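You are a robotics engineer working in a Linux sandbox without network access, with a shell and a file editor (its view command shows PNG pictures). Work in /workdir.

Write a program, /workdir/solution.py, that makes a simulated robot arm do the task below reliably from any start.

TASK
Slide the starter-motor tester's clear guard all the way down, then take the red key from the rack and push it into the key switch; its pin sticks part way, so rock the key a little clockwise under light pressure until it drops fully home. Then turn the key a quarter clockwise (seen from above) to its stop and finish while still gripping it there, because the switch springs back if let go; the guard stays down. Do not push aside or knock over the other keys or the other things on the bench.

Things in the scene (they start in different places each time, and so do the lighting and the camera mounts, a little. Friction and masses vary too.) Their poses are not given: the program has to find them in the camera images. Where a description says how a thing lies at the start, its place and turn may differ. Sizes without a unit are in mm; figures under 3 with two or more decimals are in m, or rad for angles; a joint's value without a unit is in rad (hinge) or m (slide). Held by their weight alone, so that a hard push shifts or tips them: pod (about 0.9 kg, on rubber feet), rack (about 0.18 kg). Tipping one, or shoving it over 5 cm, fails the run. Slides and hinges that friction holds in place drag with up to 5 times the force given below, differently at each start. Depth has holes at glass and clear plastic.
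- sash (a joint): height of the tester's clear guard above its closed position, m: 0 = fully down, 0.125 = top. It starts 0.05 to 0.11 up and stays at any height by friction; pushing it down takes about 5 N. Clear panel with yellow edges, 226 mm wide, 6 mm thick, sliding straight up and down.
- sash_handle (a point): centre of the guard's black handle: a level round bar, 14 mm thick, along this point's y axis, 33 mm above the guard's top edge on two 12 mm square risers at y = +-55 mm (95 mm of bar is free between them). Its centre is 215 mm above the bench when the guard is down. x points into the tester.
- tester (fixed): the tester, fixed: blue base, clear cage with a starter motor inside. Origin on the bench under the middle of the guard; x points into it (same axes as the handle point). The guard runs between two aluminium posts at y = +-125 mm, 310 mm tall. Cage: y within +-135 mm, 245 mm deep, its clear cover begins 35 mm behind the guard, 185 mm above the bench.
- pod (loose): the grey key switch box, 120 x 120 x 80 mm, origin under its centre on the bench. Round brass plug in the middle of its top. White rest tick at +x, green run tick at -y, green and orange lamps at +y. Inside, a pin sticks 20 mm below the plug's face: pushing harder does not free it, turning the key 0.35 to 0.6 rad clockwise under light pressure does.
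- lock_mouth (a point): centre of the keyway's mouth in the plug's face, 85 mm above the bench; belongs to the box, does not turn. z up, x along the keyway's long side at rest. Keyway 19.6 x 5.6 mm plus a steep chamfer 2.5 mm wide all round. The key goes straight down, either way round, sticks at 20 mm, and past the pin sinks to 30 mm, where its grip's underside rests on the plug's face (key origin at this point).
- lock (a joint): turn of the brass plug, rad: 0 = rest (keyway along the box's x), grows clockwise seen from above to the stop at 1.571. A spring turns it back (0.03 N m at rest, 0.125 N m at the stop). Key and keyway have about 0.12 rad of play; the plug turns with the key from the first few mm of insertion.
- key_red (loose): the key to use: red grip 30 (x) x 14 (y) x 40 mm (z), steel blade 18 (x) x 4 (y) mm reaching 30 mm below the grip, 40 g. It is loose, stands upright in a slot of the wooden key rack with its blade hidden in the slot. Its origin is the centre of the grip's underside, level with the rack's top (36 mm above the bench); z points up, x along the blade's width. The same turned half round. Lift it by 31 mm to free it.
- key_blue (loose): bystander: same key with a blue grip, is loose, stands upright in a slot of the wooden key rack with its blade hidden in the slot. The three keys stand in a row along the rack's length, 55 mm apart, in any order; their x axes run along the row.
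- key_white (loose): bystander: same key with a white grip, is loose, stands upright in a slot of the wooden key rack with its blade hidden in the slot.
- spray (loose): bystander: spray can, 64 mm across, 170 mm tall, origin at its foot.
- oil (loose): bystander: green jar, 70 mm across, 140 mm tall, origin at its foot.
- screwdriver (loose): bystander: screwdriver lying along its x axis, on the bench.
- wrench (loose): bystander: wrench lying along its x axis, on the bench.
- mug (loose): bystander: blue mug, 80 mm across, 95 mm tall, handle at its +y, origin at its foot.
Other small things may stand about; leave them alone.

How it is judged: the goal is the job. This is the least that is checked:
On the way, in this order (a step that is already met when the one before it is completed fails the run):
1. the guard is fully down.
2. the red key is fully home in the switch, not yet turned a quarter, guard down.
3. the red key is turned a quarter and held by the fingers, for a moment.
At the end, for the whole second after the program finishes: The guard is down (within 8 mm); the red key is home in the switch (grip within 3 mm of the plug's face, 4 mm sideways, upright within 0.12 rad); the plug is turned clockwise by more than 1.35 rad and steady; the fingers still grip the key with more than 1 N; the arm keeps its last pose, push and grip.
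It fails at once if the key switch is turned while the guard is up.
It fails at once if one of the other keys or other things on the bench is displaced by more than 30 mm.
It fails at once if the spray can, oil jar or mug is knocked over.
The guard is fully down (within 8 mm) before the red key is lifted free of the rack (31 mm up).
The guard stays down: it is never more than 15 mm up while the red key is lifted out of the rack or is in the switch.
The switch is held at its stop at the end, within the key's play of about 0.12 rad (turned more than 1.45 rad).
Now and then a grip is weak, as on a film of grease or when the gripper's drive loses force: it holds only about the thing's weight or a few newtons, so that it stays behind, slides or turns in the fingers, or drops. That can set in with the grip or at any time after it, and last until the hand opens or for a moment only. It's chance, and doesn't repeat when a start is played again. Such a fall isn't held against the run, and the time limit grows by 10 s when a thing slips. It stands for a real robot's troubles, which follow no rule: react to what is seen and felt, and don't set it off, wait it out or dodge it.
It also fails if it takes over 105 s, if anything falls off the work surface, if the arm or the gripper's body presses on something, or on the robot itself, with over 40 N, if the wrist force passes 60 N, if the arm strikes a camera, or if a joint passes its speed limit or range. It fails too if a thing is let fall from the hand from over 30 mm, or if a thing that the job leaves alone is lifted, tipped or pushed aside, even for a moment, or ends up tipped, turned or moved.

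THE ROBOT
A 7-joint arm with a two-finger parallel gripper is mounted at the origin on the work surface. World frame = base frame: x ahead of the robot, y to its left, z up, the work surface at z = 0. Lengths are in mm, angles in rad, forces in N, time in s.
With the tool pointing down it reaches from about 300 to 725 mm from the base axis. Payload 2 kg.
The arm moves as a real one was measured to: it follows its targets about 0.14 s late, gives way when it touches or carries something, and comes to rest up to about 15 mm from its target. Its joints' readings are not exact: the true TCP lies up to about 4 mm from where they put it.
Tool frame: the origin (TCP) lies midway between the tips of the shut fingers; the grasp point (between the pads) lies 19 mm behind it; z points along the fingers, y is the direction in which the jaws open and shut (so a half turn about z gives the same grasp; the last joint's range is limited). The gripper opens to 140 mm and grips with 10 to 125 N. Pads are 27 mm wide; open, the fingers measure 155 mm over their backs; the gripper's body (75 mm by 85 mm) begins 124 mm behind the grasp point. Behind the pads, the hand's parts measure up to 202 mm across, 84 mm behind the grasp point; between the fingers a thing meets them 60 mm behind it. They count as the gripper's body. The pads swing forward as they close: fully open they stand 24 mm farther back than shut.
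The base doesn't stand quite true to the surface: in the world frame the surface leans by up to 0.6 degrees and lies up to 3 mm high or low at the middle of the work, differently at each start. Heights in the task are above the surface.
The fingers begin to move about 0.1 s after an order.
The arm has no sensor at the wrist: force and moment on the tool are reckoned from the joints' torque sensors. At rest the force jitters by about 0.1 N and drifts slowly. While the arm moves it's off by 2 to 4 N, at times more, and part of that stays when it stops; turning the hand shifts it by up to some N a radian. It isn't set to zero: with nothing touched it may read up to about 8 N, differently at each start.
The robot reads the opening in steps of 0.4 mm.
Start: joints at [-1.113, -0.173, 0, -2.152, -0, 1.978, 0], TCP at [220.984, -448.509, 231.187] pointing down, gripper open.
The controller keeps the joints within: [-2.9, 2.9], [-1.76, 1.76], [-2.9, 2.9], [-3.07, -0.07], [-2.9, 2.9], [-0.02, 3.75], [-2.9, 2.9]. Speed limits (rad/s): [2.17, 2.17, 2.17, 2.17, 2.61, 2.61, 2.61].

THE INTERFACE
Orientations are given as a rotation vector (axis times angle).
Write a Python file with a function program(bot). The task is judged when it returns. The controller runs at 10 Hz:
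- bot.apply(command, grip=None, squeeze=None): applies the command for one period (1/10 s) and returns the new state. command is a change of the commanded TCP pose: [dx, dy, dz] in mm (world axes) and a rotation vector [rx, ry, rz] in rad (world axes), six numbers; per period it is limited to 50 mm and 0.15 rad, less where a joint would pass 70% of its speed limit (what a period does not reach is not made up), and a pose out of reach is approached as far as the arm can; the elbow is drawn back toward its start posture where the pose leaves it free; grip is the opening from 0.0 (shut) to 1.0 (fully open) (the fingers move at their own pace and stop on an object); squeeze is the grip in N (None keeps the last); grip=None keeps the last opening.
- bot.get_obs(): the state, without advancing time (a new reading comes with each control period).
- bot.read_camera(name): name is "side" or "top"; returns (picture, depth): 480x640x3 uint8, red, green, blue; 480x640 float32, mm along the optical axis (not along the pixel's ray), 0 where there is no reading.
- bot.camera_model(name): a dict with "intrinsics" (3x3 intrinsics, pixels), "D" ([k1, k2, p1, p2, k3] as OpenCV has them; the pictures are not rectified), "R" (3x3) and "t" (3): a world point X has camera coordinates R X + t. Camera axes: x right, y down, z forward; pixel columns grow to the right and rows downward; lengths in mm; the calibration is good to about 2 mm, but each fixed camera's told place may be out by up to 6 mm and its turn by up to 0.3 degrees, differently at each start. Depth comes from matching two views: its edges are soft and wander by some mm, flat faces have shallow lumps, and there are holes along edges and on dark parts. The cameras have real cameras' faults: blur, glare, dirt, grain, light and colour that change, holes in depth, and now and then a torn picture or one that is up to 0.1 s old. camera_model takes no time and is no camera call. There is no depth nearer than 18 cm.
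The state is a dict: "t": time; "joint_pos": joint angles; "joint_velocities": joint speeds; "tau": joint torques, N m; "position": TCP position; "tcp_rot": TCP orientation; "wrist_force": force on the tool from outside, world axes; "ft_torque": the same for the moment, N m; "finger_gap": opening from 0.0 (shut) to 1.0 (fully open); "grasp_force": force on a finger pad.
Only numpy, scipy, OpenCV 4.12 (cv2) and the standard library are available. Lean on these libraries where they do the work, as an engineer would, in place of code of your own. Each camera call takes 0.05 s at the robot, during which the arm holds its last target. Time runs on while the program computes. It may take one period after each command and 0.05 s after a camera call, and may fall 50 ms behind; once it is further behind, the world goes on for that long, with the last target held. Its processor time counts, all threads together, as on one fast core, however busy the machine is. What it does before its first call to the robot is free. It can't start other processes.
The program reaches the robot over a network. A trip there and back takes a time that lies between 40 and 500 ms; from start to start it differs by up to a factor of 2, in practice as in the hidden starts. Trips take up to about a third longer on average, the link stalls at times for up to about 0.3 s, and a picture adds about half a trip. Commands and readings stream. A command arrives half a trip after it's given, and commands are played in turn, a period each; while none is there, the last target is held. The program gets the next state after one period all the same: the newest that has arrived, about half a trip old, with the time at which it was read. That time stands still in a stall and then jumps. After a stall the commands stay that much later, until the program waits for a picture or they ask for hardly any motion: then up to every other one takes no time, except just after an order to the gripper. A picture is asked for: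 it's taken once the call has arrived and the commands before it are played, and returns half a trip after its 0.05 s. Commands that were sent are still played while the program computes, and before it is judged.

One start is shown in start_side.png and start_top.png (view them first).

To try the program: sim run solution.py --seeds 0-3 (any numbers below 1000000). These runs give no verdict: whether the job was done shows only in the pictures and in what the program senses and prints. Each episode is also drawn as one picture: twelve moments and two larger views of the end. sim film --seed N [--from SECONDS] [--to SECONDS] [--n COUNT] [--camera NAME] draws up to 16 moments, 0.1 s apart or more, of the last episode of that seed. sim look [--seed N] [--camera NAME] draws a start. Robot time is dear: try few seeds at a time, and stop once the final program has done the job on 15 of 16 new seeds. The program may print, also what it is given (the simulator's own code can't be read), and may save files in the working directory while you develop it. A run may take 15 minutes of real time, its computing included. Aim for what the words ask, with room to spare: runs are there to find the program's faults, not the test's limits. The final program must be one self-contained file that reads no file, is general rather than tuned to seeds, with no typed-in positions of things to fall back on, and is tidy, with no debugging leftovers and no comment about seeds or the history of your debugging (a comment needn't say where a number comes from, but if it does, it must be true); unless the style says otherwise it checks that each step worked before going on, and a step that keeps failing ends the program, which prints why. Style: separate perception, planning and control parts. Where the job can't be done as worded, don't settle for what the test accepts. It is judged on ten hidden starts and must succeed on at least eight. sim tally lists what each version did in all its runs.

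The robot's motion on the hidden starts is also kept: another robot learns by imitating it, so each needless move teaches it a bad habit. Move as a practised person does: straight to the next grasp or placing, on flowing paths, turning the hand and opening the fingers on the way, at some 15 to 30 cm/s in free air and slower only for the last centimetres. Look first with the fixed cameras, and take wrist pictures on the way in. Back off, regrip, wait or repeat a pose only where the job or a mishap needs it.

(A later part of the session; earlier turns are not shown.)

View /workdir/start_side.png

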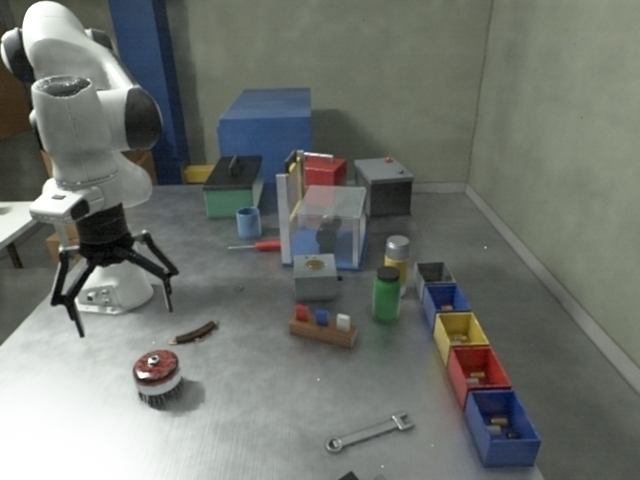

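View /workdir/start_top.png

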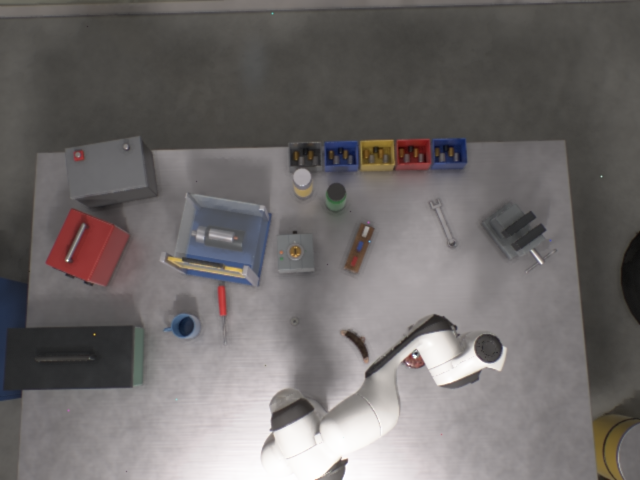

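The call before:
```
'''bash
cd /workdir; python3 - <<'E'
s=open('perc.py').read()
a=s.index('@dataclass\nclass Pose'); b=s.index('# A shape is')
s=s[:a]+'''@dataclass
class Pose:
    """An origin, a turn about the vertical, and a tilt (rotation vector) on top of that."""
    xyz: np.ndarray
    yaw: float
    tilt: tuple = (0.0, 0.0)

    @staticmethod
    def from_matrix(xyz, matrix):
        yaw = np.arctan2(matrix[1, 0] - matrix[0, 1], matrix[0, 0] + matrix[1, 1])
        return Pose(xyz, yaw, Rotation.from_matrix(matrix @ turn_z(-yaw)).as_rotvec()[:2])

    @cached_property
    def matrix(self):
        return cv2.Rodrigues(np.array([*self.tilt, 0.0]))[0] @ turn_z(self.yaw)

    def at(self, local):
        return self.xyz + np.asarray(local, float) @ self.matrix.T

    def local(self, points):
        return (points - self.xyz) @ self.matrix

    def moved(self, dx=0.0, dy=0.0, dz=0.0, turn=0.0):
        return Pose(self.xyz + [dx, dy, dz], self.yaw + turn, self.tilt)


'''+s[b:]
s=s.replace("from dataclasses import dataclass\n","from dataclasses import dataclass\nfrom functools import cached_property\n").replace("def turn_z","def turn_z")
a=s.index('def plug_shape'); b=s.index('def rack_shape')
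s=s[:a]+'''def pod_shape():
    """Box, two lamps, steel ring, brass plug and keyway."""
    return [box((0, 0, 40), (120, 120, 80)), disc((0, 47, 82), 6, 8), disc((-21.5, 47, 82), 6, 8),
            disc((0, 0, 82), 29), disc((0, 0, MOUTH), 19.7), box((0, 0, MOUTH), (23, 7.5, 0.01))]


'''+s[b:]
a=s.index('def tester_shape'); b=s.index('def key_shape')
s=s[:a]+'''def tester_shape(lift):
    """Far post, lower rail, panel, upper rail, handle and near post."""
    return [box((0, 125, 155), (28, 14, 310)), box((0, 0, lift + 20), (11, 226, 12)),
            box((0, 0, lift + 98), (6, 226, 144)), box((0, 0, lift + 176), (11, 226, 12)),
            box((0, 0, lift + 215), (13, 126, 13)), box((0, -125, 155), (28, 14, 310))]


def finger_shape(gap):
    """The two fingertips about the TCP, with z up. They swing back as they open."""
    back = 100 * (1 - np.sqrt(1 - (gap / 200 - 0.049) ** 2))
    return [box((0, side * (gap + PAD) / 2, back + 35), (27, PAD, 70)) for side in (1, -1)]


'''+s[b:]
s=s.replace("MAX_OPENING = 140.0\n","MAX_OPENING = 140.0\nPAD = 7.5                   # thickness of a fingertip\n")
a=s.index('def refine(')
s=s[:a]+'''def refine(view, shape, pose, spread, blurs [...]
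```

```text
seed 0: ran (28.02 s, 1.52 s of it while the program computed)
  peaks (forces smoothed over 0.04 s; joint_speed as a share of its limit): {'wrist_N': 20.95, 'joint_speed': 0.41}
  printed:
    Scene(tester=Pose(xyz=array([562.27781019, 371.79874741,   0.        ]), yaw=np.float64(-0.31545329549399664), tilt=(0.0, 0.0)), guard_lift=np.float64(65.96576023713538), rack=Pose(xyz=array([ 410.84217461, -334.35716108,    0.        ]), yaw=np.float64(-0.8037800995156917), tilt=(0.0, 0.0)), red_slot=1, pod=Pose(xyz=array([448.70293759, -29.58654816,   0.        ]), yaw=np.float64(0.18262502077162396), tilt=(0.0, 0.0)))
    guard 9.675 [  6.69452007  -1.74290978 224.84382455] [-6.46365669  1.85562817] 12.145892128890878
    hand [-0.2  0.9 -0.1] [-3.6  1. ] 0.69
    pregrasp 18.6917 [-0.55945684  0.18976399] 38
    grasp [ -0.67384318  -0.11561704 -14.59980199] 11.841999999999999 59.782957434654236
    key [ 1.9 -1.   2.2] [-2.1  1.4  1.1 -1.4] 0.94
    in 25.65 20 [ 0.45082185 -2.38145727] -6.0461624095691775 [-0.21693426  2.38179868  5.95300312] -4.645617926700838
    Stopped: missed
seed 0 drawn, picture: /workdir/pics/film_15_0.png
1 run
PIC
  0 3.02 aim [ 220.9 -443.8  234.7] -1.111 err [-1.3 -3.2 -0.6 -9.2 -5.1 -1.9] trim [0.0 0.0 0.0] F [ 3.0  2.9 -5.1] 0.12 g 139.8 0
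  1 3.13 aim [ 224.9 -434.3  236.4] -1.105 err [ -5.3 -12.7  -2.2  -9.2  -5.1  -7.6] trim [0.0 0.0 0.0] F [ 3.1  2.9 -5.2] 0.10 g 139.8 0
  2 3.27 aim [ 231.6 -418.3  239.2] -1.096 err [-12.0 -28.7  -5.0  -9.2  -5.1 -16.7] trim [0.0 0.0 0.0] F [ 3.1  3.0 -5.0] 0.11 g 139.8 0
  3 3.32 aim [ 240.9 -396.0  243.1] -1.084 err [-21.3 -51.0  -8.9  -9.2  -5.1 -29.0] trim [0.0 0.0 0.0] F [ 2.8  2.8 -5.1] 0.12 g 139.0 0
  4 3.48 aim [ 251.6 -370.5  247.5] -1.068 err [-30.5 -75.4 -13.7  -8.8  -4.2 -40.8] trim [0.0 0.0 0.0] F [-0.1  3.7 -4.3] 0.19 g 100.8 0
  5 3.53 aim [ 262.3 -345.0  252.0] -1.050 err [-39.4 -99.1 -18.7  -7.6  -2.9 -53.9] trim [0.0 0.0 0.0] F [ 0.3  3.9 -6.4] 0.20 g 86.3 0
  6 3.67 aim [ 273.0 -319.5  256.4] -1.029 err [ -41.4 -110.8  -23.3   -1.9    4.0  -56.1] trim [0.0 0.0 0.0] F [-0.3  3.1 -5.9] 0.20 g 50.8 0
  7 3.77 aim [ 283.6 -294.0  260.9] -1.006 err [ -41.4 -117.2  -24.9    2.0    7.7  -65.1] trim [0.0 0.0 0.0] F [ 1.1  0.6 -5.6] 0.06 g 26.0 0
  8 3.85 aim [ 294.3 -268.5  265.3] -0.981 err [ -42.3 -124.4  -25.5    3.5    9.0  -77.8] trim [0.0 0.0 0.0] F [ 0.4  1.4 -4.4] 0.08 g 7.3 0
  9 3.97 aim [ 305.0 -243.0  269.8] -0.954 err [ -37.9 -118.1  -22.4    2.6    9.8  -82.4] trim [0.0 0.0 0.0] F [ 1.4  3.4 -6.8] 0.11 g 0.0 0
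 10 4.08 aim [ 315.6 -217.5  274.3] -0.925 err [ -36.6 -114.3  -20.0   -0.6    9.9  -88.8] trim [0.0 0.0 0.0] F [ 1.3  3.2 -5.5] 0.12 g 0.0 0
 11 4.16 aim [ 326.3 -192.0  278.7] -0.894 err [ -39.1 -118.0  -19.9   -2.2    9.6 -101.0] trim [0.0 0.0 0.0] F [ 0.8  4.1 -5.3] 0.16 g 0.0 0
 12 4.26 aim [ 337.0 -166.5  283.2] -0.863 err [ -40.1 -117.5  -19.8   -3.0    9.3 -109.0] trim [0.0 0.0 0.0] F [ 1.6  2.0 -6.8] 0.06 g 0.0 0
 13 4.37 aim [ 347.7 -141.0  287.6] -0.830 err [ -39.8 -115.1  -19.7   -3.6    9.2 -113.8] trim [0.0 0.0 0.0] F [-0.8  2.8 -5.7] 0.13 g 0.0 0
 14 4.43 aim [ 358.3 -115.5  292.1] -0.797 err [ -43.5 -123.3  -21.4   -4.0    9.3 -128.9] trim [0.0 0.0 0.0] F [ 0.9  4.2 -5.2] 0.16 g 0.0 0
 15 4.58 aim [369.0 -90.0 296.5] -0.763 err [ -39.2 -112.2  -19.9   -5.3    9.1 -121.4] trim [0.0 0.0 0.0] F [-0.2  3.6 -6.7] 0.15 g 0.0 0
 16 4.66 aim [379.7 -64.5 301.0] -0.729 err [ -41.1 -116.2  -21.0   -6.5    8.4 -130.1] trim [0.0 0.0 0.0] F [-0.5  3.9 -5.6] 0.19 g 0.0 0
 17 4.78 aim [390.3 -39.0 305.5] -0.694 err [ -40.3 -111.6  -22.4   -8.7    7.0 -127.7] trim [0.0 0.0 0.0] F [-0.4  2.0 -4.8] 0.08 g 0.0 0
 18 4.88 aim [401.0 -13.5 309.9] -0.660 err [ -41.8 -111.4  -24.7  -10.9    6.2 -129.7] trim [0.0 0.0 0.0] F [-0.7  4.7 -6.4] 0.20 g 0.0 0
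 19 4.97 aim [411.7  12.0 314.4] -0.626 err [ -43.9 -113.6  -26.3  -13.1    4.9 -133.3] trim [0.0 0.0 0.0] F [-1.2  2.4 -5.4] 0.15 g 0.0 0
 20 5.08 aim [422.4  37.5 318.8] -0.593 err [ -44.5 -111.9  -25.7  -17.2    0.4 -131.0] trim [0.0 0.0 0.0] F [-1.8  1.3 -4.8] 0.09 g 0.0 0
 21 5.14 aim [433.0  63.0 323.3] -0.561 err [ -49.5 -120.7  -26.2  -21.0   -4.0 -141.5] trim [0.0 0.0 0.0] F [-1.3  1.5 -7.5] 0.09 g 0.0 0
 22 5.28 aim [443.7  88.5 327.7] -0.529 err [ -49.0 -113.7  -22.5  -28.7  -13.3 -129.7] trim [0.0 0.0 0.0] F [-2.3  3.5 -6.5] 0.20 g 0.0 0
 23 5.38 aim [454.4 114.0 332.2] -0.499 err [ -50.7 -115.4  -21.7  -32.2  -18.8 -127.7] trim [0.0 0.0 0.0] F [-1.7  3.5 -5.3] 0.18 g 0.0 0
 24 5.47 aim [465.0 139.4 336.6] -0.471 err [ -51.2 -116.0  -21.5  -31.3  -22.8 -124.3] trim [0.0 0.0 0.0] F [-1.7  2.7 -6.2] 0.15 g 0.0 0
 25 5.58 aim [475.4 164.1 340.3] -0.444 err [ -50.9 -114.4  -21.2  -25.4  -25.2 -119.7] trim [0.0 0.0 0.0] F [-1.5  3.2 -5.7] 0.16 g 0.0 0
 26 5.67 aim [485.1 187.5 343.0] -0.419 err [ -50.0 -110.0  -19.9  -14.8  -25.9 -114.1] trim [0.0 0.0 0.0] F [-3.6  1.9 -5.8] 0.20 g 0.0 0
 27 5.73 aim [494.4 209.6 344.5] -0.396 err [ -53.2 -115.8  -19.0   -8.4  -25.6 -119.5] trim [0.0 0.0 0.0] F [-3.5  2.5 -4.0] 0.21 g 0.0 0
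 28 5.87 aim [503.1 230.4 345.0] -0.375 err [ -48.5 -102.4  -13.8   -3.2  -24.2 -100.8] trim [0.0 0.0 0.0] F [-1.9  2.7 -4.4] 0.16 g 0.0 0
 29 5.97 aim [511.6 250.7 345.0] -0.357 err [-46.2 -96.2  -9.5  -2.6 -23.3 -88.3] trim [0.0 0.0 0.0] F [-2.9  3.5 -4.2] 0.23 g 0.0 0
 30 6.07 aim [520.1 271.0 345.0] -0.343 err [-45.9 -95.1  -6.6  -2.5 -22.5 -79.1] trim [0.0 0.0 0.0] F [-1.9  3.6 -5.8] 0.18 g 0.0 0
 31 6.15 aim [528.6 291.3 345.0] -0.331 err [-46.6 -96.8  -4.7  -2.1 -21.5 -70.5] trim [0.0 0.0 0.0] F [-2.2  4.3 -4.6] 0.22 g 0.0 0
 32 6.26 aim [537.1 311.6 345.0] -0.322 err [-45.3 -94.4  -3.5  -1.6 -19.8 -55.0] trim [0.0 0.0 0.0] F [-2.9  2.2 -6.7] 0.18 g 0.0 0
 33 6.33 aim [545.5 331.8 344.9] -0.317 err [-47.2 -99.6  -3.2  -1.2 -18.4 -45.1] trim [0.0 0.0 0.0] F [-2.1  2.4 -6.1] 0.16 g 0.0 0
 34 6.47 aim [552.9 349.4 343.3] -0.315 err [-42.6 -89.5  -1.6  -1.3 -15.8 -22.1] trim [0.0 0.0 0.0] F [-3.0  2.6 -5.1] 0.20 g 0.0 0
 35 6.57 aim [558.1 361.9 338.7] -0.315 err [-40.3 -83.7   3.1  -1.6 -14.5  -8.9] trim [0.0 0.0 0.0] F [-3.8  2.3 -6.0] 0.22 g 0.0 0
 36 6.67 aim [561.3 369.3 331.3] -0.315 err [-34.9 -69.0  10.9  -1.5 -13.0   3.8] trim [0.0 0.0 0.0] F [-5.2  2.9 -6.0] 0.28 g 0.0 0
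 37 6.77 aim [562.3 371.8 322.6] -0.315 err [-28.7 -53.0  20.0  -0.8 -11.4  10.9] trim [0.0 0.0 0.0] F [-4.1  1.0 -6.9] 0.18 g 0.0 0
 38 6.88 aim [562.3 371.8 315.5] -0.315 err [-20.4 -32.9  25.9   1.8  -8.5  15.1] trim [0.0 0.0 0.0] F [-3.8  3.7 -4.5] 0.25 g 0.0 0
 39 6.97 aim [562.3 371.8 311.3] -0.315 err [-13.5 -17.5  25.4   5.6  -4.1  16.0] trim [0.0 0.0 0.0] F [-4.3  4.3 -4.0] 0.28 g 0.0 0
 40 7.08 aim [562.3 371.8 310.0] -0.315 err [-8.2 -6.4 18.3  9.5  2.0 16.0] trim [0.0 0.0 0.0] F [-2.8  3.8 -3.8] 0.21 g 0.0 0
 41 7.16 aim [562.3 371.8 303.0] -0.315 err [-6.2 -2.6 16.9  6.6  9.8 16.0] trim [2.9 1.6 0.0] F [-2.8  2.0 -4.6] 0.16 g 0.0 0
 42 7.28 aim [562.3 371.8 296.0] -0.315 err [-3.0 -2.0 14.6  0.4 12.8 13.7] trim [4.2 2.0 0.0] F [-2.3  2.1 -6.1] 0.15 g 0.0 0
 43 7.38 aim [562.3 371.8 289.0] -0.315 err [-0.0 -2.9 18.2 -3.9  9.7 10.0] trim [3.7 2.0 0.0] F [-3.7  2.1 -5.3] 0.20 g 0.0 0
 44 7.47 aim [562.3 371.8 282.0] -0.315 err [ 2.1 -3.8 24.2 -7.6  5.3  7.2] trim [2.2 2.3 0.0] F [-2.0  1.3 -6.6] 0.10 g 0.0 0
 45 7.54 aim [562.3 371.8 275.0] -0.315 err [ 3.7 -3.8 30.0 -9.1  1.7  5.1] trim [0.5 2.9 0.0] F [-2.9  3.2 -5.3] 0.18 g 0.0 0
 46 7.66 aim [562.3 371.8 269.9] -0.315 err [ 5.9 -2.5 30.3 -9.0 -2.2  2.2] trim [-0.0  3.9  0.0] F [-2.6  2.3 -4.9] 0.18 g 0.0 0
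 47 7.76 aim [562.3 371.8 265.2] -0.315 err [  6.5  -1.9  30.2 -10.0  -1.6  -0.0] trim [-0.7  4.1  0.0] F [-4.6  0.7  2.3] 0.20 g -0.0 4
 48 7.88 aim [562.3 371.8 260.4] -0.315 err [  6.5  -1.9  31.7 -10.1  -1.4  -3.3] trim [-1.5  4.0  0.0] F [-4.8 -0.7  4.4] 0.21 g -0.0 4
 49 7.97 aim [562.3 371.8 257.1] -0.315 err [  6.4  -1.9  30.8 -10.0  -3.4  -5.8] trim [-2.6  4.1  0.0] F [-5.6 -1.8  3.6] 0.21 g -0.0 4
 50 8.07 aim [562.3 371.8 252.9] -0.315 err [  6.4  -1.9  30.0 -10.7  -5.5  -7.6] trim [-2.6  4.1  0.0] F [-4.1  0.2  2.7] 0.23 g -0.0 4
 51 8.16 aim [562.3 371.8 247.8] -0.315 err [  6.4  -1.9  30.7 -11.4  -6.7  -9.2] trim [-2.6  4.1  0.0] F [-4.1 -1.2  2.4] 0.18 g -0.0 4
 52 8.27 aim [562.3 371.8 243.5] -0.315 err [  6.4  -1.9  29.5 -11.6  -7.9 -11.5] trim [-2.6  4.1  0.0] F [-5.6 -0.9  3.1] 0.26 g -0.0 4
 53 8.38 aim [562.3 371.8 238.0] -0.315 err [  6.4  -1.9  30.3 -11.5  -9.3 -13.9] trim [-2.6  4.1  0.0] F [-5.3 -1.6  2.8] 0.24 g -0.0 4
 54 8.47 aim [562.3 371.8 233.3] -0.315 err [  6.5  -2.0  31.1 -11.4 -10.5 -15.9] trim [-2.6  4.1  0.0] F [-3.1 -1.3  2.8] 0.14 g -0.0 4
 55 8.57 aim [562.3 371.8 229.5] -0.315 err [  6.5  -2.0  30.8 -11.6 -11.4 -17.4] trim [-2.6  4.1  0.0] F [-4.8 -0.7  2.7] 0.24 g -0.0 4
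 56 8.67 aim [562.3 371.8 225.3] -0.315 err [  6.5  -2.0  30.9 -11.8 -11.7 -17.9] trim [-2.6  4.1  0.0] F [-5.7 -0.2  2.7] 0.30 g -0.0 4
 57 8.78 aim [562.3 371.8 221.2] -0.315 err [  6.5  -2.0  29.6 -12.2 -11.6 -18.0] trim [-2.6  4.1  0.0] F [-3.7 -0.7  3.0] 0.19 g -0.0 4
 58 8.88 aim [562.3 371.8 215.8] -0.315 err [  6.6  -2.0  29.9 -12.6 -11.4 -18.1] trim [-2.6  4.1  0.0] F [-4.6  0.3  2.3] 0.27 g -0.0 4
 59 8.97 aim [562.3 371.8 210.7] -0.315 err [  6.6  -2.0  30.7 -13.0 -11.1 -18.0] trim [-2.6  4.1  0.0] F [-5.2 -2.3  3.2] 0.22 g -0.0 4
 60 9.02 aim [562.3 371.8 206.4] -0.315 err [  6.6  -2.0  32.8 -13.1 -11.0 -18.0] trim [-2.6  4.1  0.0] F [-6.5 -1.6  2.3] 0.27 g -0.0 4
 61 9.12 aim [562.3 371.8 204.2] -0.315 err [  6.6  -2.0  30.5 -13.4 -10.9 -18.0] trim [-2.6  4.1  0.0] F [-4.7 -0.5  3.4] 0.24 g -0.0 4
 62 9.26 aim [562.3 371.8 199.7] -0.315 err [  6.7  -2.1  29.1 -13.6 -11.0 -17.9] trim [-2.6  4.1  0.0] F [-4.7 -0.6  5.1] 0.24 g -0.0 4
 63 9.37 aim [562.3 371.8 193.8] -0.315 err [  6.8  -1.9  31.3 -13.1 -12.2 -17.7] trim [-2.6  4.1  0.0] F [-4.7 -1.1  2.3] 0.22 g -0.0 3
 64 9.45 aim [562.3 371.8 190.2] -0.315 err [  6.7  -1.8  34.9 -11.6 -14.2 -18.0] trim [-2.6  4.1  0.0] F [-5.1 -0.6  3.3] 0.22 g -0.0 4
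 65 9.56 aim [562.3 371.8 190.1] -0.315 err [  6.7  -1.7  34.9 -10.4 -17.1 -18.3] trim [-2.6  4.1  0.0] F [-5.1 -1.8  6.7] 0.19 g -0.0 6
 66 9.68 aim [562.3 371.8 190.0] -0.315 err [  6.7  -1.7  34.9  -9.1 -19.8 -18.3] trim [-2.6  4.1  0.0] F [-6.6 -3.4 12.1] 0.18 g 0.0 9
 67 9.78 aim [562.4 371.8 193.5] -0.315 err [  6.5  -1.7  31.3  -7.7 -22.5 -18.2] trim [-2.6  4.1  0.0] F [-6.7 -3.9 14.2] 0.15 g 0.0 10
 68 9.86 aim [562.9 371.6 204.0] -0.315 err [  6.1  -1.6  20.8  -6.7 -24.7 -18.1] trim [-2.6  4.1  0.0] F [-6.2 -3.2 15.5] 0.15 g 0.0 10
 69 9.97 aim [563.6 371.4 221.4] -0.315 err [  5.3  -1.4   3.3  -5.8 -26.6 -18.1] trim [-2.6  4.1  0.0] F [-6.5 -4.1 16.3] 0.13 g 0.0 10
 70 10.07 aim [564.7 371.2 245.9] -0.315 err [  4.2  -1.2 -21.1  -5.5 -27.2 -18.2] trim [-2.6  4.1  0.0] F [-6.5 -3.3 14.7] 0.16 g 0.0 10
 71 10.14 aim [565.9 370.9 273.9] -0.315 err [  3.0  -0.9 -49.0  -5.4 -27.2 -18.3] trim [-2.6  4.1  0.0] F [-5.5 -2.5 12.5] 0.18 g 0.0 8
 72 10.28 aim [566.8 369.0 300.3] -0.315 err [  2.2   1.0 -75.0  -4.7 -27.2 -18.8] trim [-2.6  4.1  0.0] F [-3.9 -2.2  4.0] 0.11 g -0.0 4
 73 10.37 aim [566.6 362.1 321.5] -0.315 err [  1.4   7.7 -95.7  -4.7 -23.8 -19.6] trim [-2.6  4.1  0.0] F [-3.9  1.5 -5.3] 0.20 g -0.0 0
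 74 10.43 aim [565.1 348.4 335.8] -0.315 err [  -0.0   20.5 -107.2   -8.0  -15.1  -20.0] trim [-2.6  4.1  0.0] F [-3.2  2.0 -9.7] 0.18 g -0.0 0
 75 10.57 aim [562.1 327.9 343.1] -0.315 err [ -0.3  39.2 -91.6 -14.3  -5.4 -20.7] trim [-2.6  4.1  0.0] F [-2.4  1.5 -6.9] 0.12 g -0.0 0
 76 10.64 aim [558.0 302.1 345.0] -0.315 err [  3.5  63.8 -72.7 -14.3  -5.5 -21.0] trim [-2.6  4.1  0.0] F [-2.4  1.3 -5.9] 0.11 g -0.0 0
 77 10.76 aim [553.6 274.5 345.0] -0.316 err [  8.5  87.4 -40.1 -10.8  -9.6 -20.8] trim [-2.6  4.1  0.0] F [-5.6  2.8 -3.0] 0.26 g -0.0 0
 78 10.87 aim [549.1 246.9 344.6] -0.319 err [ 15.1 106.9 -18.6  -8.8 -14.4 -15.8] trim [-2.6  4.1  0.0] F [-4.8  2.6 -3.6] 0.23 g -0.0 0
 79 10.97 aim [544.7 219.6 342.7] -0.328 err [ 22.0 121.4  -6.5 -10.2 -17.8  -5.3] trim [-2.6  4.1  0.0] F [-2.4  3.3 -5.0] 0.16 g -0.0 0
 80 11.04 aim [540.4 192.5 338.6] -0.341 err [ 28.5 135.0   1.8 -11.3 -18.8   9.0] trim [-2.6  4.1  0.0] F [-3.5  2.6 -3.9] 0.17 g -0.0 0
 81 11.18 aim [536.1 165.9 332.4] -0.357 err [ 32.5 127.5  10.7 -17.2 -10.2  25.5] trim [-2.6  4.1  0.0] F [-3.4  2.8 -4.2] 0.20 g 22.5 0
 82 11.28 aim [531.8 139.5 324.4] -0.377 err [ 34.9 124.4  19.1 -19.4  -5.7  41.3] trim [-2.6  4.1  0.0] F [-4.5  1.8 -7.1] 0.24 g 39.7 0
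 83 11.34 aim [527.6 113.2 315.8] -0.400 err [ 36.9 130.6  27.7 -20.3  -3.7  59.1] trim [-2.6  4.1  0.0] F [-4.7  4.6 -5.5] 0.31 g 40.1 0
 84 11.47 aim [523.3  86.9 307.2] -0.425 err [ 34.8 117.8  33.9 -21.7  -1.0  69.5] trim [-2.6  4.1  0.0] F [-2.9  3.1 -6.4] 0.21 g 40.1 0
 85 11.57 aim [519.1  60.6 298.5] -0.452 err [ 33.9 118.5  38.2 -22.5   0.6  83.2] trim [-2.6  4.1  0.0] F [-2.7  2.3 -7.1] 0.16 g 40.1 0
 86 11.66 aim [514.8  34.3 289.9] -0.481 err [ 32.9 120.2  40.3 -22.1   2.8  95.7] trim [-2.6  4.1  0.0] F [-3.3  3.1 -5.8] 0.21 g 40.1 0
 87 11.78 aim [510.6   8.0 281.3] -0.511 err [ 30.6 115.8  38.3 -19.9   6.7 100.8] trim [-2.6  4.1  0.0] F [-2.0  3.5 -5.9] 0.14 g 40.1 0
 88 11.87 aim [506.4 -18.3 272.7] -0.542 err [ 29.7 118.2  37.8 -17.0  10.0 109.2] trim [-2.6  4.1  0.0] F [-3.9  4.1 -7.6] 0.23 g 40.1 0
 89 11.97 aim [502.1 -44.6 264.0] -0.573 err [ 28.1 116.4  35.8 -12.2  13.2 111.0] trim [-2.6  4.1  0.0] F [-3.9  1.9 -5.3] 0.19 g 40.1 0
 90 12.06 aim [497.9 -70.9 255.4] -0.604 err [ 27.9 121.3  36.6  -7.8  14.9 117.9] trim [-2.6  4.1  0.0] F [-2.0  4.3 -6.1] 0.20 g 40.1 0
 91 12.14 aim [493.6 -97.2 246.8] -0.634 err [ 27.8 126.3  37.6  -3.0  15.8 123.1] trim [-2.6  4.1  0.0] F [-1.8  2.0 -5.9] 0.10 g 40.1 0
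 92 12.27 aim [ 489.4 -123.5  238.2] -0.663 err [ 25.7 120.9  35.1   4.3  16.0 113.6] trim [-2.6  4.1  0.0] F [-4.0  4.0 -6.9] 0.27 g 40.1 0
 93 12.38 aim [ 485.2 -149.8  229.5] -0.690 err [ 24.6 119.0  34.2   7.7  15.3 107.5] trim [-2.6  4.1  0.0] F [-2.3  2.6 -4.0] 0.14 g 40.1 0
 94 12.46 aim [ 480.9 -176.1  220.9] -0.716 err [ 24.7 123.4  35.4   8.9  14.6 107.4] trim [-2.6  4.1  0.0] F [-2.2  2.6 -5.2] 0.16 g 40.1 0
 95 12.57 aim [ 476.7 -202.4  212.3] -0.739 err [ 23.2 119.0  33.8  10.0  13.3  95.5] trim [-2.6  4.1  0.0] F [-1.2  4.5 -4.9] 0.18 g 40.1 0
 96 12.62 aim [ 472.4 -228.7  203.6] -0.759 err [ 24.8 132.3  38.2  10.6  12.2 101.2] trim [-2.6  4.1  0.0] F [-2.2  3.9 -7.2] 0.20 g 40.1 0
 97 12.78 aim [ 468.2 -255.0  195.0] -0.776 err [ 19.7 120.5  35.9  13.2   6.2  76.5] trim [-2.6  4.1  0.0] F [ 0.3  4.2 -6.1] 0.15 g 40.1 0
 98 12.86 aim [ 464.0 -281.3  186.4] -0.790 err [ 18.5 125.8  39.2  14.2   1.9  68.4] trim [-2.6  4.1  0.0] F [-1.0  2.1 -5.0] 0.10 g 40.1 0
 99 12.97 aim [ 459.7 -307.6  177.8] -0.799 err [ 15.8 121.9  39.7  12.6  -2.4  50.7] trim [-2.6  4.1  0.0] F [ 0.9  2.8 -5.5] 0.06 g 40.1 0
100 13.07 aim [ 455.7 -332.3  169.0] -0.803 err [ 14.1 120.1  40.4   8.0  -3.5  35.7] trim [-2.6  4.1  0.0] F [-0.1  4.3 -4.2] 0.18 g 40.1 0
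< truncated lines 116-123 >
....1  0.0] F [-0.9  5.7 -5.1] 0.26 g 40.1 0
109 13.93 aim [ 449.0 -374.0   96.0] -0.804 err [ -9.8   5.8  29.2  -6.4  11.6 -15.4] trim [-2.6  4.1  0.0] F [-2.1  1.8 -6.4] 0.11 g 40.1 0
110 14.07 aim [ 449.0 -374.0   96.0] -0.804 err [ -6.4   5.4  16.7  -7.4  14.7 -13.3] trim [-2.6  4.1  0.0] F [-1.0  2.9 -5.5] 0.13 g 40.1 0
111 14.15 aim [ 449.0 -374.0   96.0] -0.804 err [ -4.9   5.3  10.0  -7.9  16.3 -12.0] trim [-2.6  4.1  0.0] F [-0.1  3.9 -6.0] 0.14 g 40.1 0
112 14.27 aim [ 449.0 -374.0   96.0] -0.804 err [ -4.3   5.0   3.0  -7.7  18.2 -11.2] trim [-2.6  4.1  0.0] F [-1.1  3.6 -6.1] 0.17 g 40.1 0
PIC
113 14.91 aim [ 445.7 -371.5   90.7] -0.809 err [-3.9  3.8  4.4 -0.7 13.3 -7.8] trim [ 0.8 -1.0  1.5] F [-0.1  2.6 -6.3] 0.09 g 40.1 0
114 14.98 aim [ 447.6 -373.0   86.2] -0.806 err [ -5.7   5.3   8.9  -0.7  13.3 -10.8] trim [ 0.8 -1.1  1.5] F [-0.3  3.1 -6.3] 0.11 g 40.1 0
115 15.09 aim [ 448.4 -373.6   81.7] -0.805 err [ -6.3   6.0  13.4  -0.7  13.2 -11.9] trim [ 0.7 -1.1  1.5] F [-0.6  2.9 -5.7] 0.13 g 40.1 0
116 15.22 aim [ 448.7 -373.8   77.2] -0.804 err [-5.5  5.5 17.8 -2.4 10.1 -9.6] trim [ 0.7 -1.2  1.5] F [-0.7  2.7 -4.4] 0.10 g 40.1 0
117 15.32 aim [ 448.8 -373.9   72.7] -0.804 err [-4.2  3.9 20.6 -5.0  5.9 -5.2] trim [ 0.2 -1.0  1.5] F [-0.3  3.2 -4.8] 0.14 g 40.1 0
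118 15.41 aim [ 448.9 -374.0   68.2] -0.804 err [-3.5  2.2 21.8 -6.4  3.5 -2.6] trim [ 0.9 -1.6  1.5] F [-1.7  3.3 -6.5] 0.17 g 40.1 0
119 15.47 aim [ 448.9 -374.0   63.7] -0.804 err [-3.1  1.2 23.1 -6.7  2.8 -1.6] trim [ 1.7 -1.9  1.5] F [-2.3  2.9 -4.9] 0.17 g 40.1 0
120 15.61 aim [ 449.0 -374.0   59.2] -0.804 err [-2.7 -0.1 20.9 -6.7  3.3 -0.8] trim [ 2.4 -1.9  1.5] F [ 1.0  4.4 -4.3] 0.15 g 40.1 0
121 15.71 aim [ 449.0 -374.0   54.7] -0.804 err [-2.2 -0.6 20.7 -6.4  3.8 -0.5] trim [ 2.6 -1.5  1.5] F [ 1.7  4.8 -3.8] 0.15 g 40.1 0
122 15.82 aim [ 449.0 -374.0   52.0] -0.804 err [-1.4 -0.9 18.6 -6.0  3.8 -0.1] trim [ 2.4 -1.0  1.5] F [-1.5  3.5 -6.0] 0.18 g 40.1 0
123 15.92 aim [ 449.0 -374.0   52.0] -0.804 err [-0.6 -1.1 14.2 -5.6  3.6  0.3] trim [ 2.4 -0.8  1.5] F [-0.4  5.5 -5.9] 0.21 g 40.1 0
124 16.02 aim [ 449.0 -374.0   52.0] -0.804 err [ 0.1 -1.2  9.8 -5.1  3.5  0.7] trim [ 2.4 -0.8  1.5] F [-0.5  3.5 -5.2] 0.14 g 40.1 0
125 16.12 aim [ 449.0 -374.0   52.0] -0.804 err [ 0.5 -1.1  5.8 -4.4  3.7  1.2] trim [ 2.3 -0.8  1.5] F [-1.6  3.8 -5.2] 0.18 g 40.1 0
126 16.22 aim [ 449.0 -374.0   52.0] -0.804 err [ 0.7 -0.8  2.9 -3.2  3.7  1.4] trim [ 2.2 -0.6  1.5] F [-0.8  3.7 -4.6] 0.17 g 40.1 0
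127 16.30 aim [ 449.0 -374.0   52.0] -0.804 err [ 0.8 -0.5  1.7 -1.9  3.4  1.4] trim [ 2.0 -0.4  1.5] F [-1.2  3.2 -4.9] 0.16 g 40.1 0
128 16.40 aim [ 449.0 -374.0   52.0] -0.804 err [ 1.1 -0.3  1.5 -0.6  2.2  1.2] trim [ 1.8 -0.4  1.5] F [-2.3  3.0 -4.8] 0.17 g 40.1 0
129 16.48 aim [ 449.0 -374.0   52.0] -0.804 err [ 1.3 -0.2  1.4  0.3  1.3  0.8] trim [ 1.6 -0.5  1.5] F [-0.3  3.8 -5.0] 0.15 g 40.1 0
130 16.62 aim [ 449.0 -374.0   52.0] -0.804 err [ 1.5  0.0  1.2  2.1 -0.3  0.3] trim [ 1.4 -0.5  1.5] F [-0.7  3.9 -5.4] 0.18 g 40.1 0
131 16.72 aim [ 449.0 -373.9   52.0] -0.804 err [ 1.7  0.2  1.1  3.3 -1.4  0.1] trim [ 1.1 -0.6  1.5] F [-1.4  4.5 -6.3] 0.22 g 40.1 0
132 16.81 aim [ 449.0 -373.9   52.0] -0.804 err [ 1.9  0.3  1.0  4.3 -2.3 -0.1] trim [ 0.8 -0.6  1.5] F [-0.7  4.0 -6.8] 0.18 g 40.1 0
133 16.92 aim [ 449.0 -373.9   52.0] -0.804 err [ 2.1  0.5  0.9  5.4 -3.4 -0.5] trim [ 0.4 -0.7  1.5] F [ 0.2  3.2 -5.8] 0.12 g 40.1 0
134 17.02 aim [ 449.0 -373.9   52.0] -0.804 err [ 2.2  0.6  0.8  6.4 -4.4 -0.8] trim [ 0.0 -0.8  1.5] F [-0.2  2.5 -5.7] 0.10 g 40.1 0
135 17.11 aim [ 449.1 -373.9   52.0] -0.804 err [ 2.3  0.6  0.7  7.3 -5.2 -1.2] trim [-0.4 -1.0  1.5] F [-0.1  3.2 -4.6] 0.14 g 40.1 0
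136 17.22 aim [ 449.1 -373.9   52.0] -0.804 err [ 2.4  0.7  0.6  8.3 -6.2 -1.5] trim [-0.7 -1.1  1.5] F [-0.5  3.3 -5.2] 0.15 g 40.1 0
137 17.31 aim [ 449.1 -373.9   52.0] -0.804 err [ 2.5  0.8  0.5  9.1 -6.9 -1.9] trim [-1.1 -1.2  1.5] F [-0.6  2.8 -5.4] 0.13 g 40.1 0
138 17.39 aim [ 449.1 -373.9   52.0] -0.804 err [ 2.5  0.9  0.4  9.8 -7.6 -2.1] trim [-1.5 -1.4  1.5] F [ 0.0  1.8 -5.6] 0.05 g 40.1 0
139 17.49 aim [ 449.1 -373.8   52.0] -0.804 err [ 2.5  1.0  0.2 10.7 -8.3 -2.5] trim [-2.0 -1.5  1.5] F [-0.9  0.5 -6.2] 0.04 g 40.1 0
140 17.60 aim [ 449.1 -373.8   52.0] -0.804 err [ 2.5  1.1  0.0 11.5 -9.0 -2.9] trim [-2.3 -1.7  1.5] F [-1.6  1.1 -7.8] 0.10 g 40.1 0
141 17.70 aim [ 449.1 -373.8   52.0] -0.804 err [ 2.5  1.2 -0.2 12.2 -9.6 -3.2] trim [-2.7 -1.9  1.5] F [-2.0  1.8 -7.4] 0.12 g 40.1 0
142 17.82 aim [ 449.1 -373.8   52.0] -0.804 err [  2.5   1.3  -0.4  13.0 -10.3  -3.5] trim [-3.1 -2.1  1.5] F [-2.3  3.1 -6.6] 0.18 g 40.1 0
143 17.92 aim [ 449.1 -373.8   52.0] -0.804 err [  2.5   1.4  -0.6  13.5 -10.7  -3.6] trim [-3.5 -2.4  1.5] F [-1.6  3.4 -6.9] 0.18 g 40.1 0
144 18.01 aim [ 449.1 -373.8   52.0] -0.804 err [  2.3   1.3  -0.7  13.3 -10.5  -2.8] trim [-3.9 -2.6  1.5] F [-0.6  3.1 -5.6] 0.15 g 40.1 0
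145 18.12 aim [ 449.1 -373.8   52.0] -0.804 err [ 1.9  1.0 -0.9 12.8 -9.9 -1.6] trim [-4.2 -2.8  1.5] F [ 0.3  3.7 -5.3] 0.15 g 40.1 0
146 18.20 aim [ 449.1 -373.8   52.0] -0.804 err [ 1.7  0.8 -1.0 12.2 -9.4 -0.6] trim [-4.4 -2.8  1.5] F [-0.6  3.1 -6.2] 0.16 g 40.1 0
147 18.28 aim [ 449.1 -373.8   52.0] -0.804 err [ 1.4  0.5 -1.1 11.6 -8.9  0.6] trim [-4.6 -2.9  1.5] F [ 0.0  2.8 -6.3] 0.12 g 40.1 0
148 18.38 aim [ 449.1 -373.8   52.0] -0.804 err [ 1.1  0.3 -1.2 10.9 -8.2  1.9] trim [-4.7 -2.9  1.5] F [-0.5  1.9 -5.5] 0.10 g 40.1 0
149 18.48 aim [ 449.1 -373.8   52.0] -0.804 err [ 0.8  0.0 -1.3 10.1 -7.5  3.3] trim [-4.8 -2.9  1.5] F [ 0.4  2.1 -4.6] 0.07 g 40.1 0
150 18.61 aim [ 449.1 -373.8   52.0] -0.804 err [ 0.5 -0.2 -1.4  9.2 -6.7  5.2] trim [-4.9 -2.8  1.5] F [-0.0  2.3 -4.9] 0.08 g 40.1 0
151 18.69 aim [ 449.1 -373.8   52.0] -0.804 err [ 0.4 -0.3 -1.5  8.7 -6.2  6.4] trim [-4.9 -2.8  1.5] F [-0.6  3.1 -5.0] 0.14 g 40.1 0
152 18.82 aim [ 449.1 -373.8   52.0] -0.804 err [ 0.3 -0.4 -1.6  8.0 -5.6  8.1] trim [-4.9 -2.8  1.5] F [-0.9  3.3 -5.7] 0.15 g 40.1 0
153 18.92 aim [ 449.1 -373.8   52.0] -0.804 err [ 0.2 -0.4 -1.7  7.5 -5.2  9.5] trim [-4.9 -2.8  1.5] F [ 0.3  2.3 -5.4] 0.10 g 40.1 0
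154 19.01 aim [ 449.1 -373.8   52.0] -0.804 err [ 0.1 -0.4 -1.8  7.1 -4.8 10.6] trim [-4.9 -2.8  1.5] F [ 0.1  2.1 -5.7] 0.07 g 40.1 0
155 19.11 aim [ 449.1 -373.8   52.0] -0.804 err [ 0.1 -0.4 -1.9  6.8 -4.6 11.7] trim [-4.9 -2.8  1.5] F [ 1.0  2.4 -5.4] 0.08 g 40.1 0
156 19.21 aim [ 449.1 -373.8   52.0] -0.804 err [ 0.1 -0.4 -1.9  6.7 -4.5 12.4] trim [-4.9 -2.8  1.5] F [ 0.6  3.0 -5.7] 0.10 g 28.3 0
157 19.32 aim [ 449.1 -373.8   52.0] -0.804 err [ 0.1 -0.4 -1.9  6.8 -4.5 13.0] trim [-4.9 -2.8  1.5] F [ 0.3  3.0 -5.8] 0.11 g 19.9 0
158 19.42 aim [ 449.1 -373.8   52.0] -0.804 err [ 0.1 -0.4 -2.0  6.8 -4.5 13.4] trim [-4.9 -2.8  1.5] F [ 0.2  3.0 -5.9] 0.11 g 14.1 0
159 19.49 aim [ 449.1 -373.8   52.0] -0.804 err [ 0.4 -0.6 -1.4  6.2 -5.5 13.6] trim [-4.9 -2.8  1.5] F [ 0.8  3.5 -5.1] 0.14 g 11.8 60
160 19.62 aim [ 449.1 -373.8   53.1] -0.804 err [ 0.1 -0.4 -2.8  6.6 -5.2 14.1] trim [-4.9 -2.8  1.5] F [ 1.7  5.0 -2.9] 0.15 g 11.8 60
161 19.72 aim [ 449.1 -373.8   56.5] -0.804 err [ 0.1 -0.4 -6.2  6.7 -5.2 14.4] trim [-4.9 -2.8  1.5] F [ 1.3  5.1 -2.2] 0.14 g 11.8 60
162 19.78 aim [ 449.1 -373.8   62.1] -0.804 err [  0.1  -0.4 -11.9   6.7  -5.2  14.6] trim [-4.9 -2.8  1.5] F [ 1.3  5.1 -1.7] 0.16 g 11.8 60
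163 19.92 aim [ 449.1 -373.8   70.0] -0.804 err [  0.1  -0.4 -19.7   6.8  -5.3  15.0] trim [-4.9 -2.8  1.5] F [ 1.3  5.0 -2.0] 0.14 g 11.8 60
164 19.99 aim [ 449.1 -373.8   79.0] -0.804 err [  0.1  -0.4 -28.7   6.8  -5.3  15.3] trim [-4.9 -2.8  1.5] F [ 1.4  5.0 -2.8] 0.16 g 11.8 60
165 20.10 aim [ 449.1 -373.8   89.4] -0.804 err [  0.2  -0.4 -38.9   6.6  -5.5  15.8] trim [-4.9 -2.8  1.5] F [ 1.2  5.1 -4.5] 0.20 g 11.8 60
166 20.21 aim [ 449.1 -373.8  102.5] -0.804 err [  0.7  -1.0 -50.3   4.7  -7.6  16.4] trim [-4.9 -2.8  1.5] F [-0.7  3.6 -6.3] 0.16 g 11.8 60
167 20.29 aim [ 449.1 -373.8  118.4] -0.804 err [  1.0  -1.2 -62.7   3.2  -9.5  17.0] trim [-4.9 -2.8  1.5] F [-0.7  3.2 -6.7] 0.16 g 11.8 60
168 20.41 aim [ 449.1 -371.7  135.2] -0.804 err [  0.7  -2.8 -71.0   2.8 -10.9  18.0] trim [-4.9 -2.8  1.5] F [-0.5  3.3 -7.7] 0.16 g 11.8 60
169 20.50 aim [ 449.1 -364.7  149.1] -0.804 err [  0.4  -9.3 -75.6   3.1 -11.6  18.5] trim [-4.9 -2.8  1.5] F [-0.8  3.4 -6.5] 0.15 g 11.8 60
170 20.59 aim [ 449.1 -352.3  158.3] -0.804 err [  0.3 -21.5 -73.3   3.6 -12.0  18.6] trim [-4.9 -2.8  1.5] F [-0.4  4.5 -7.3] 0.21 g 11.8 60
171 20.70 aim [ 449.1 -334.3  162.7] -0.788 err [  0.4 -39.1 -61.7   4.4 -12.4   3.8] trim [-4.9 -2.8  1.5] F [-0.1  4.1 -5.8] 0.19 g 11.8 60
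172 20.78 aim [ 449.0 -313.0  164.3] -0.752 err [  0.6 -59.7 -49.5   4.9 -12.9 -32.5] trim [-4.9 -2.8  1.5] F [-1.9  3.5 -6.7] 0.23 g 11.8 60
173 20.92 aim [ 449.0 -291.0  165.2] -0.698 err [  1.4 -76.7 -29.2   5.5 -15.1 -87.4] trim [-4.9 -2.8  1.5] F [-0.8  2.9 -6.7] 0.18 g 11.8 60
174 21.02 aim [ 449.0 -269.0  166.2] -0.630 err [   2.7  -90.4  -17.1    6.7  -16.3 -154.5] trim [-4.9 -2.8  1.5] F [-0.4  2.9 -5.1] 0.15 g 11.8 60
175 21.11 aim [ 449.0 -247.0  167.1] -0.549 err [   5.2 -101.0   -9.7    8.0  -17.9 -224.4] trim [-4.9 -2.8  1.5] F [-1.6  2.6 -4.9] 0.17 g 11.8 60
176 21.19 aim [ 448.9 -225.0  168.1] -0.461 err [   7.4 -108.6   -7.0    9.5  -18.4 -292.0] trim [-4.9 -2.8  1.5] F [ 0.5  2.8 -4.5] 0.14 g 11.8 60
177 21.26 aim [ 448.9 -203.1  169.0] -0.368 err [   8.2 -116.4   -7.2   11.4  -15.8 -363.8] trim [-4.9 -2.8  1.5] F [-0.4  3.6 -6.1] 0.18 g 11.8 60
178 21.38 aim [ 448.9 -181.1  170.0] -0.272 err [   8.3 -108.0   -8.2   15.1   -6.7 -404.4] trim [-4.9 -2.8  1.5] F [-1.1  2.2 -5.0] 0.11 g 11.8 60
179 21.51 aim [ 448.9 -159.1  171.0] -0.178 err [   7.6  -99.3   -8.7   16.7    0.8 -412.9] trim [-4.9 -2.8  1.5] F [-2.1  4.2 -6.7] 0.21 g 11.8 60
180 21.62 aim [ 448.8 -137.1  171.9] -0.089 err [   6.2  -96.7   -8.3   15.1    5.5 -412.8] trim [-4.9 -2.8  1.5] F [-3.0  2.7 -5.3] 0.18 g 11.8 60
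181 21.72 aim [ 448.8 -115.1  172.9] -0.007 err [   4.7  -97.2   -7.8   11.8    8.7 -404.7] trim [-4.9 -2.8  1.5] F [-2.9  1.2 -5.7] 0.16 g 11.8 60
182 21.79 aim [448.8 -93.2 173.8] 0.064 err [   3.8 -103.4   -7.8    8.7   10.7 -405.8] trim [-4.9 -2.8  1.5] F [-3.9  3.1 -4.6] 0.24 g 11.8 60
183 21.86 aim [448.8 -71.5 174.7] 0.121 err [   3.0 -111.1   -7.9    5.6   12.3 -400.1] trim [-4.9 -2.8  1.5] F [-4.9 -0.6 -6.3] 0.21 g 11.8 60
184 22.02 aim [448.7 -52.8 174.1] 0.161 err [   1.8  -96.5   -5.8   -2.9   14.9 -294.5] trim [-4.9 -2.8  1.5] F [-3.7  0.5 -6.5] 0.20 g 11.8 60
185 22.10 aim [448.7 -39.7 171.1] 0.181 err [   1.5  -92.1   -2.0   -7.2   15.3 -243.2] trim [-4.9 -2.8  1.5] F [-5.5 -0.3 -5.5] 0.25 g 11.8 60
186 22.15 aim [448.7 -32.0 165.9] 0.183 err [   1.5  -88.9    3.5   -8.8   15.0 -205.2] trim [-4.9 -2.8  1.5] F [-4.7  1.3 -5.0] 0.24 g 11.8 60
187 22.15 aim [448.7 -29.6 159.9] 0.183 err [   1.5  -91.3    9.6   -8.8   15.0 -205.2] trim [-4.9 -2.8  1.5] F [-4.7  1.3 -5.0] 0.24 g 11.8 60
188 22.40 aim [448.7 -29.6 155.0] 0.183 err [  1.4 -38.2  15.9 -13.3  12.0 -55.6] trim [-4.9 -2.8  1.5] F [-6.7  1.5 -5.0] 0.31 g 11.8 60
189 22.52 aim [448.7 -29.6 152.4] 0.183 err [ -0.2 -20.0  17.4 -15.2  13.3 -18.5] trim [-4.9 -2.8  1.5] F [-5.3  2.8 -5.4] 0.26 g 11.8 60
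190 22.62 aim [448.7 -29.6 151.6] 0.183 err [ -1.0 -12.1  16.0 -15.9  12.7  -2.4] trim [-4.9 -2.8  1.5] F [-6.4  0.5 -6.0] 0.31 g 11.8 60
191 22.72 aim [448.7 -29.6 151.6] 0.183 err [ -1.6  -8.5  12.1 -16.3  10.8   5.3] trim [-4.9 -2.8  1.5] F [-4.6 -0.7 -7.5] 0.22 g 11.8 60
192 22.82 aim [448.7 -29.6 151.6] 0.183 err [ -2.7  -7.1   7.5 -16.9   9.1   8.5] trim [-4.9 -2.8  1.5] F [-6.5  1.4 -4.6] 0.30 g 11.8 60
193 22.91 aim [448.7 -29.6 151.6] 0.183 err [ -4.0  -6.7   3.7 -17.2   8.2   9.5] trim [-4.9 -2.8  1.5] F [-6.0 -0.9 -5.1] 0.26 g 11.8 60
PIC
194 23.67 aim [446.4 -31.7 152.7] 0.187 err [ -3.2  -3.8   2.5 -11.1   6.0   6.1] trim [0.4 2.7 1.4] F [-6.3 -1.0 -5.5] 0.30 g 11.8 60
195 23.73 aim [447.7 -30.2 150.2] 0.184 err [ -4.5  -5.3   5.0 -11.1   6.0   8.4] trim [0.4 2.7 1.4] F [-6.3 -1.1 -5.5] 0.29 g 11.8 60
196 23.83 aim [448.2 -29.6 147.7] 0.183 err [ -5.0  -6.0   7.5 -11.1   6.0   9.4] trim [0.4 2.6 1.4] F [-6.2 -1.1 -5.6] 0.29 g 11.8 60
197 23.96 aim [448.4 -29.3 145.2] 0.183 err [ -4.1  -5.7  10.0 -11.3   2.5  11.2] trim [0.4 2.6 1.4] F [-6.3  0.2 -7.3] 0.31 g 11.8 60
198 24.06 aim [448.4 -29.2 142.7] 0.183 err [ -2.9  -4.6  12.0 -11.2  -1.5  13.8] trim [-0.1  2.4  1.4] F [-5.3 -1.4 -7.9] 0.25 g 11.8 60
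199 24.06 aim [448.3 -29.2 140.7] 0.183 err [ -2.8  -4.7  14.0 -11.2  -1.5  13.9] trim [0.5 3.4 1.4] F [-5.3 -1.4 -7.9] 0.25 g 11.8 60
200 24.06 aim [448.2 -29.2 140.7] 0.183 err [ -2.7  -4.7  14.0 -11.2  -1.5  13.9] trim [0.5 3.4 1.4] F [-5.3 -1.4 -7.9] 0.25 g 11.8 60
201 24.36 aim [448.2 -29.2 140.7] 0.183 err [-1.9 -2.4  8.1 -7.9 -4.4 14.7] trim [0.5 3.4 1.4] F [-4.5 -1.7 -4.8] 0.21 g 11.8 60
202 24.44 aim [448.1 -29.3 138.2] 0.183 err [-1.8 -2.3  9.5 -7.2 -3.5 14.5] trim [1.2 4.0 1.4] F [-6.7 -2.2 -4.2] 0.30 g 11.8 60
203 24.50 aim [448.1 -29.3 135.7] 0.183 err [-1.8 -2.3 11.6 -6.9 -3.3 14.3] trim [1.6 4.3 1.4] F [-7.6 -0.8 -5.3] 0.37 g 11.8 60
204 24.67 aim [448.1 -29.3 135.0] 0.183 err [-1.5 -2.1 10.7 -5.8 -4.5 12.8] trim [1.9 4.9 1.4] F [-7.7  0.3 -4.8] 0.38 g 11.8 60
205 24.75 aim [448.1 -29.4 135.0] 0.183 err [-1.6 -1.5  9.4 -4.9 -4.3 11.8] trim [2.0 5.2 1.4] F [-8.7  0.4 -6.0] 0.41 g 11.8 60
206 24.86 aim [448.1 -29.4 135.0] 0.183 err [-1.6 -0.7  8.4 -3.7 -3.6 11.3] trim [2.0 5.1 1.4] F [-6.7 -0.4 -5.8] 0.31 g 11.8 60
207 24.97 aim [448.1 -29.5 135.0] 0.183 err [-1.3 -0.1  7.7 -2.6 -4.1  9.9] trim [2.4 5.0 1.4] F [-6.3 -0.9 -5.6] 0.31 g 11.8 60
208 25.03 aim [448.1 -29.5 135.0] 0.183 err [-0.9  0.2  6.9 -1.9 -4.7  8.7] trim [2.6 4.8 1.4] F [-5.6 -1.5 -6.3] 0.28 g 11.8 60
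209 25.17 aim [448.1 -29.6 132.5] 0.183 err [-0.5  0.9  6.9 -0.3 -4.5  5.9] trim [2.7 4.8 1.4] F [-5.7 -0.1 -6.4] 0.28 g 11.8 60
210 25.23 aim [448.1 -29.6 130.0] 0.183 err [-0.4  1.3  8.5  0.4 -3.7  4.8] trim [2.6 4.6 1.4] F [-7.1 -0.5 -6.8] 0.35 g 11.8 60
211 25.36 aim [448.1 -29.7 127.5] 0.183 err [-0.4  2.0  9.7  1.9 -2.5  2.8] trim [2.6 4.4 1.4] F [-5.9  0.1 -6.3] 0.31 g 11.8 60
212 25.44 aim [448.1 -29.7 125.0] 0.183 err [-0.5  2.2 12.0  2.6 -2.2  1.8] trim [2.7 3.9 1.4] F [-5.1 -0.2 -5.5] 0.25 g 11.8 60
213 25.56 aim [448.2 -29.8 123.0] 0.183 err [-0.4  2.3 14.0  3.5 -2.4  0.3] trim [2.8 3.5 1.4] F [-6.0 -0.7 -4.7] 0.28 g 11.8 60
214 25.65 aim [448.2 -29.8 123.1] 0.183 err [-0.2  2.3 13.9  4.2 -2.9 -0.9] trim [2.9 3.2 1.4] F [-5.5 -0.6 -4.6] 0.27 g 11.8 60
215 25.71 aim [448.2 -29.8 123.1] 0.183 err [ 0.1  2.3 13.5  4.7 -3.3 -1.5] trim [2.9 3.2 1.4] F [-6.1 -0.5 -3.3] 0.31 g 11.8 60
216 25.78 aim [448.2 -29.8 123.1] 0.183 err [ 0.5  2.4 12.5  5.4 -3.7 -2.2] trim [2.9 3.2 1.4] F [-6.3 -0.5 -2.8] 0.31 g 11.8 60
217 25.78 aim [448.2 -29.8 123.1] 0.183 err [ 0.5  2.4 12.5  5.4 -3.7 -2.2] trim [2.9 3.2 1.4] F [-6.3 -0.5 -2.8] 0.31 g 11.8 60
```

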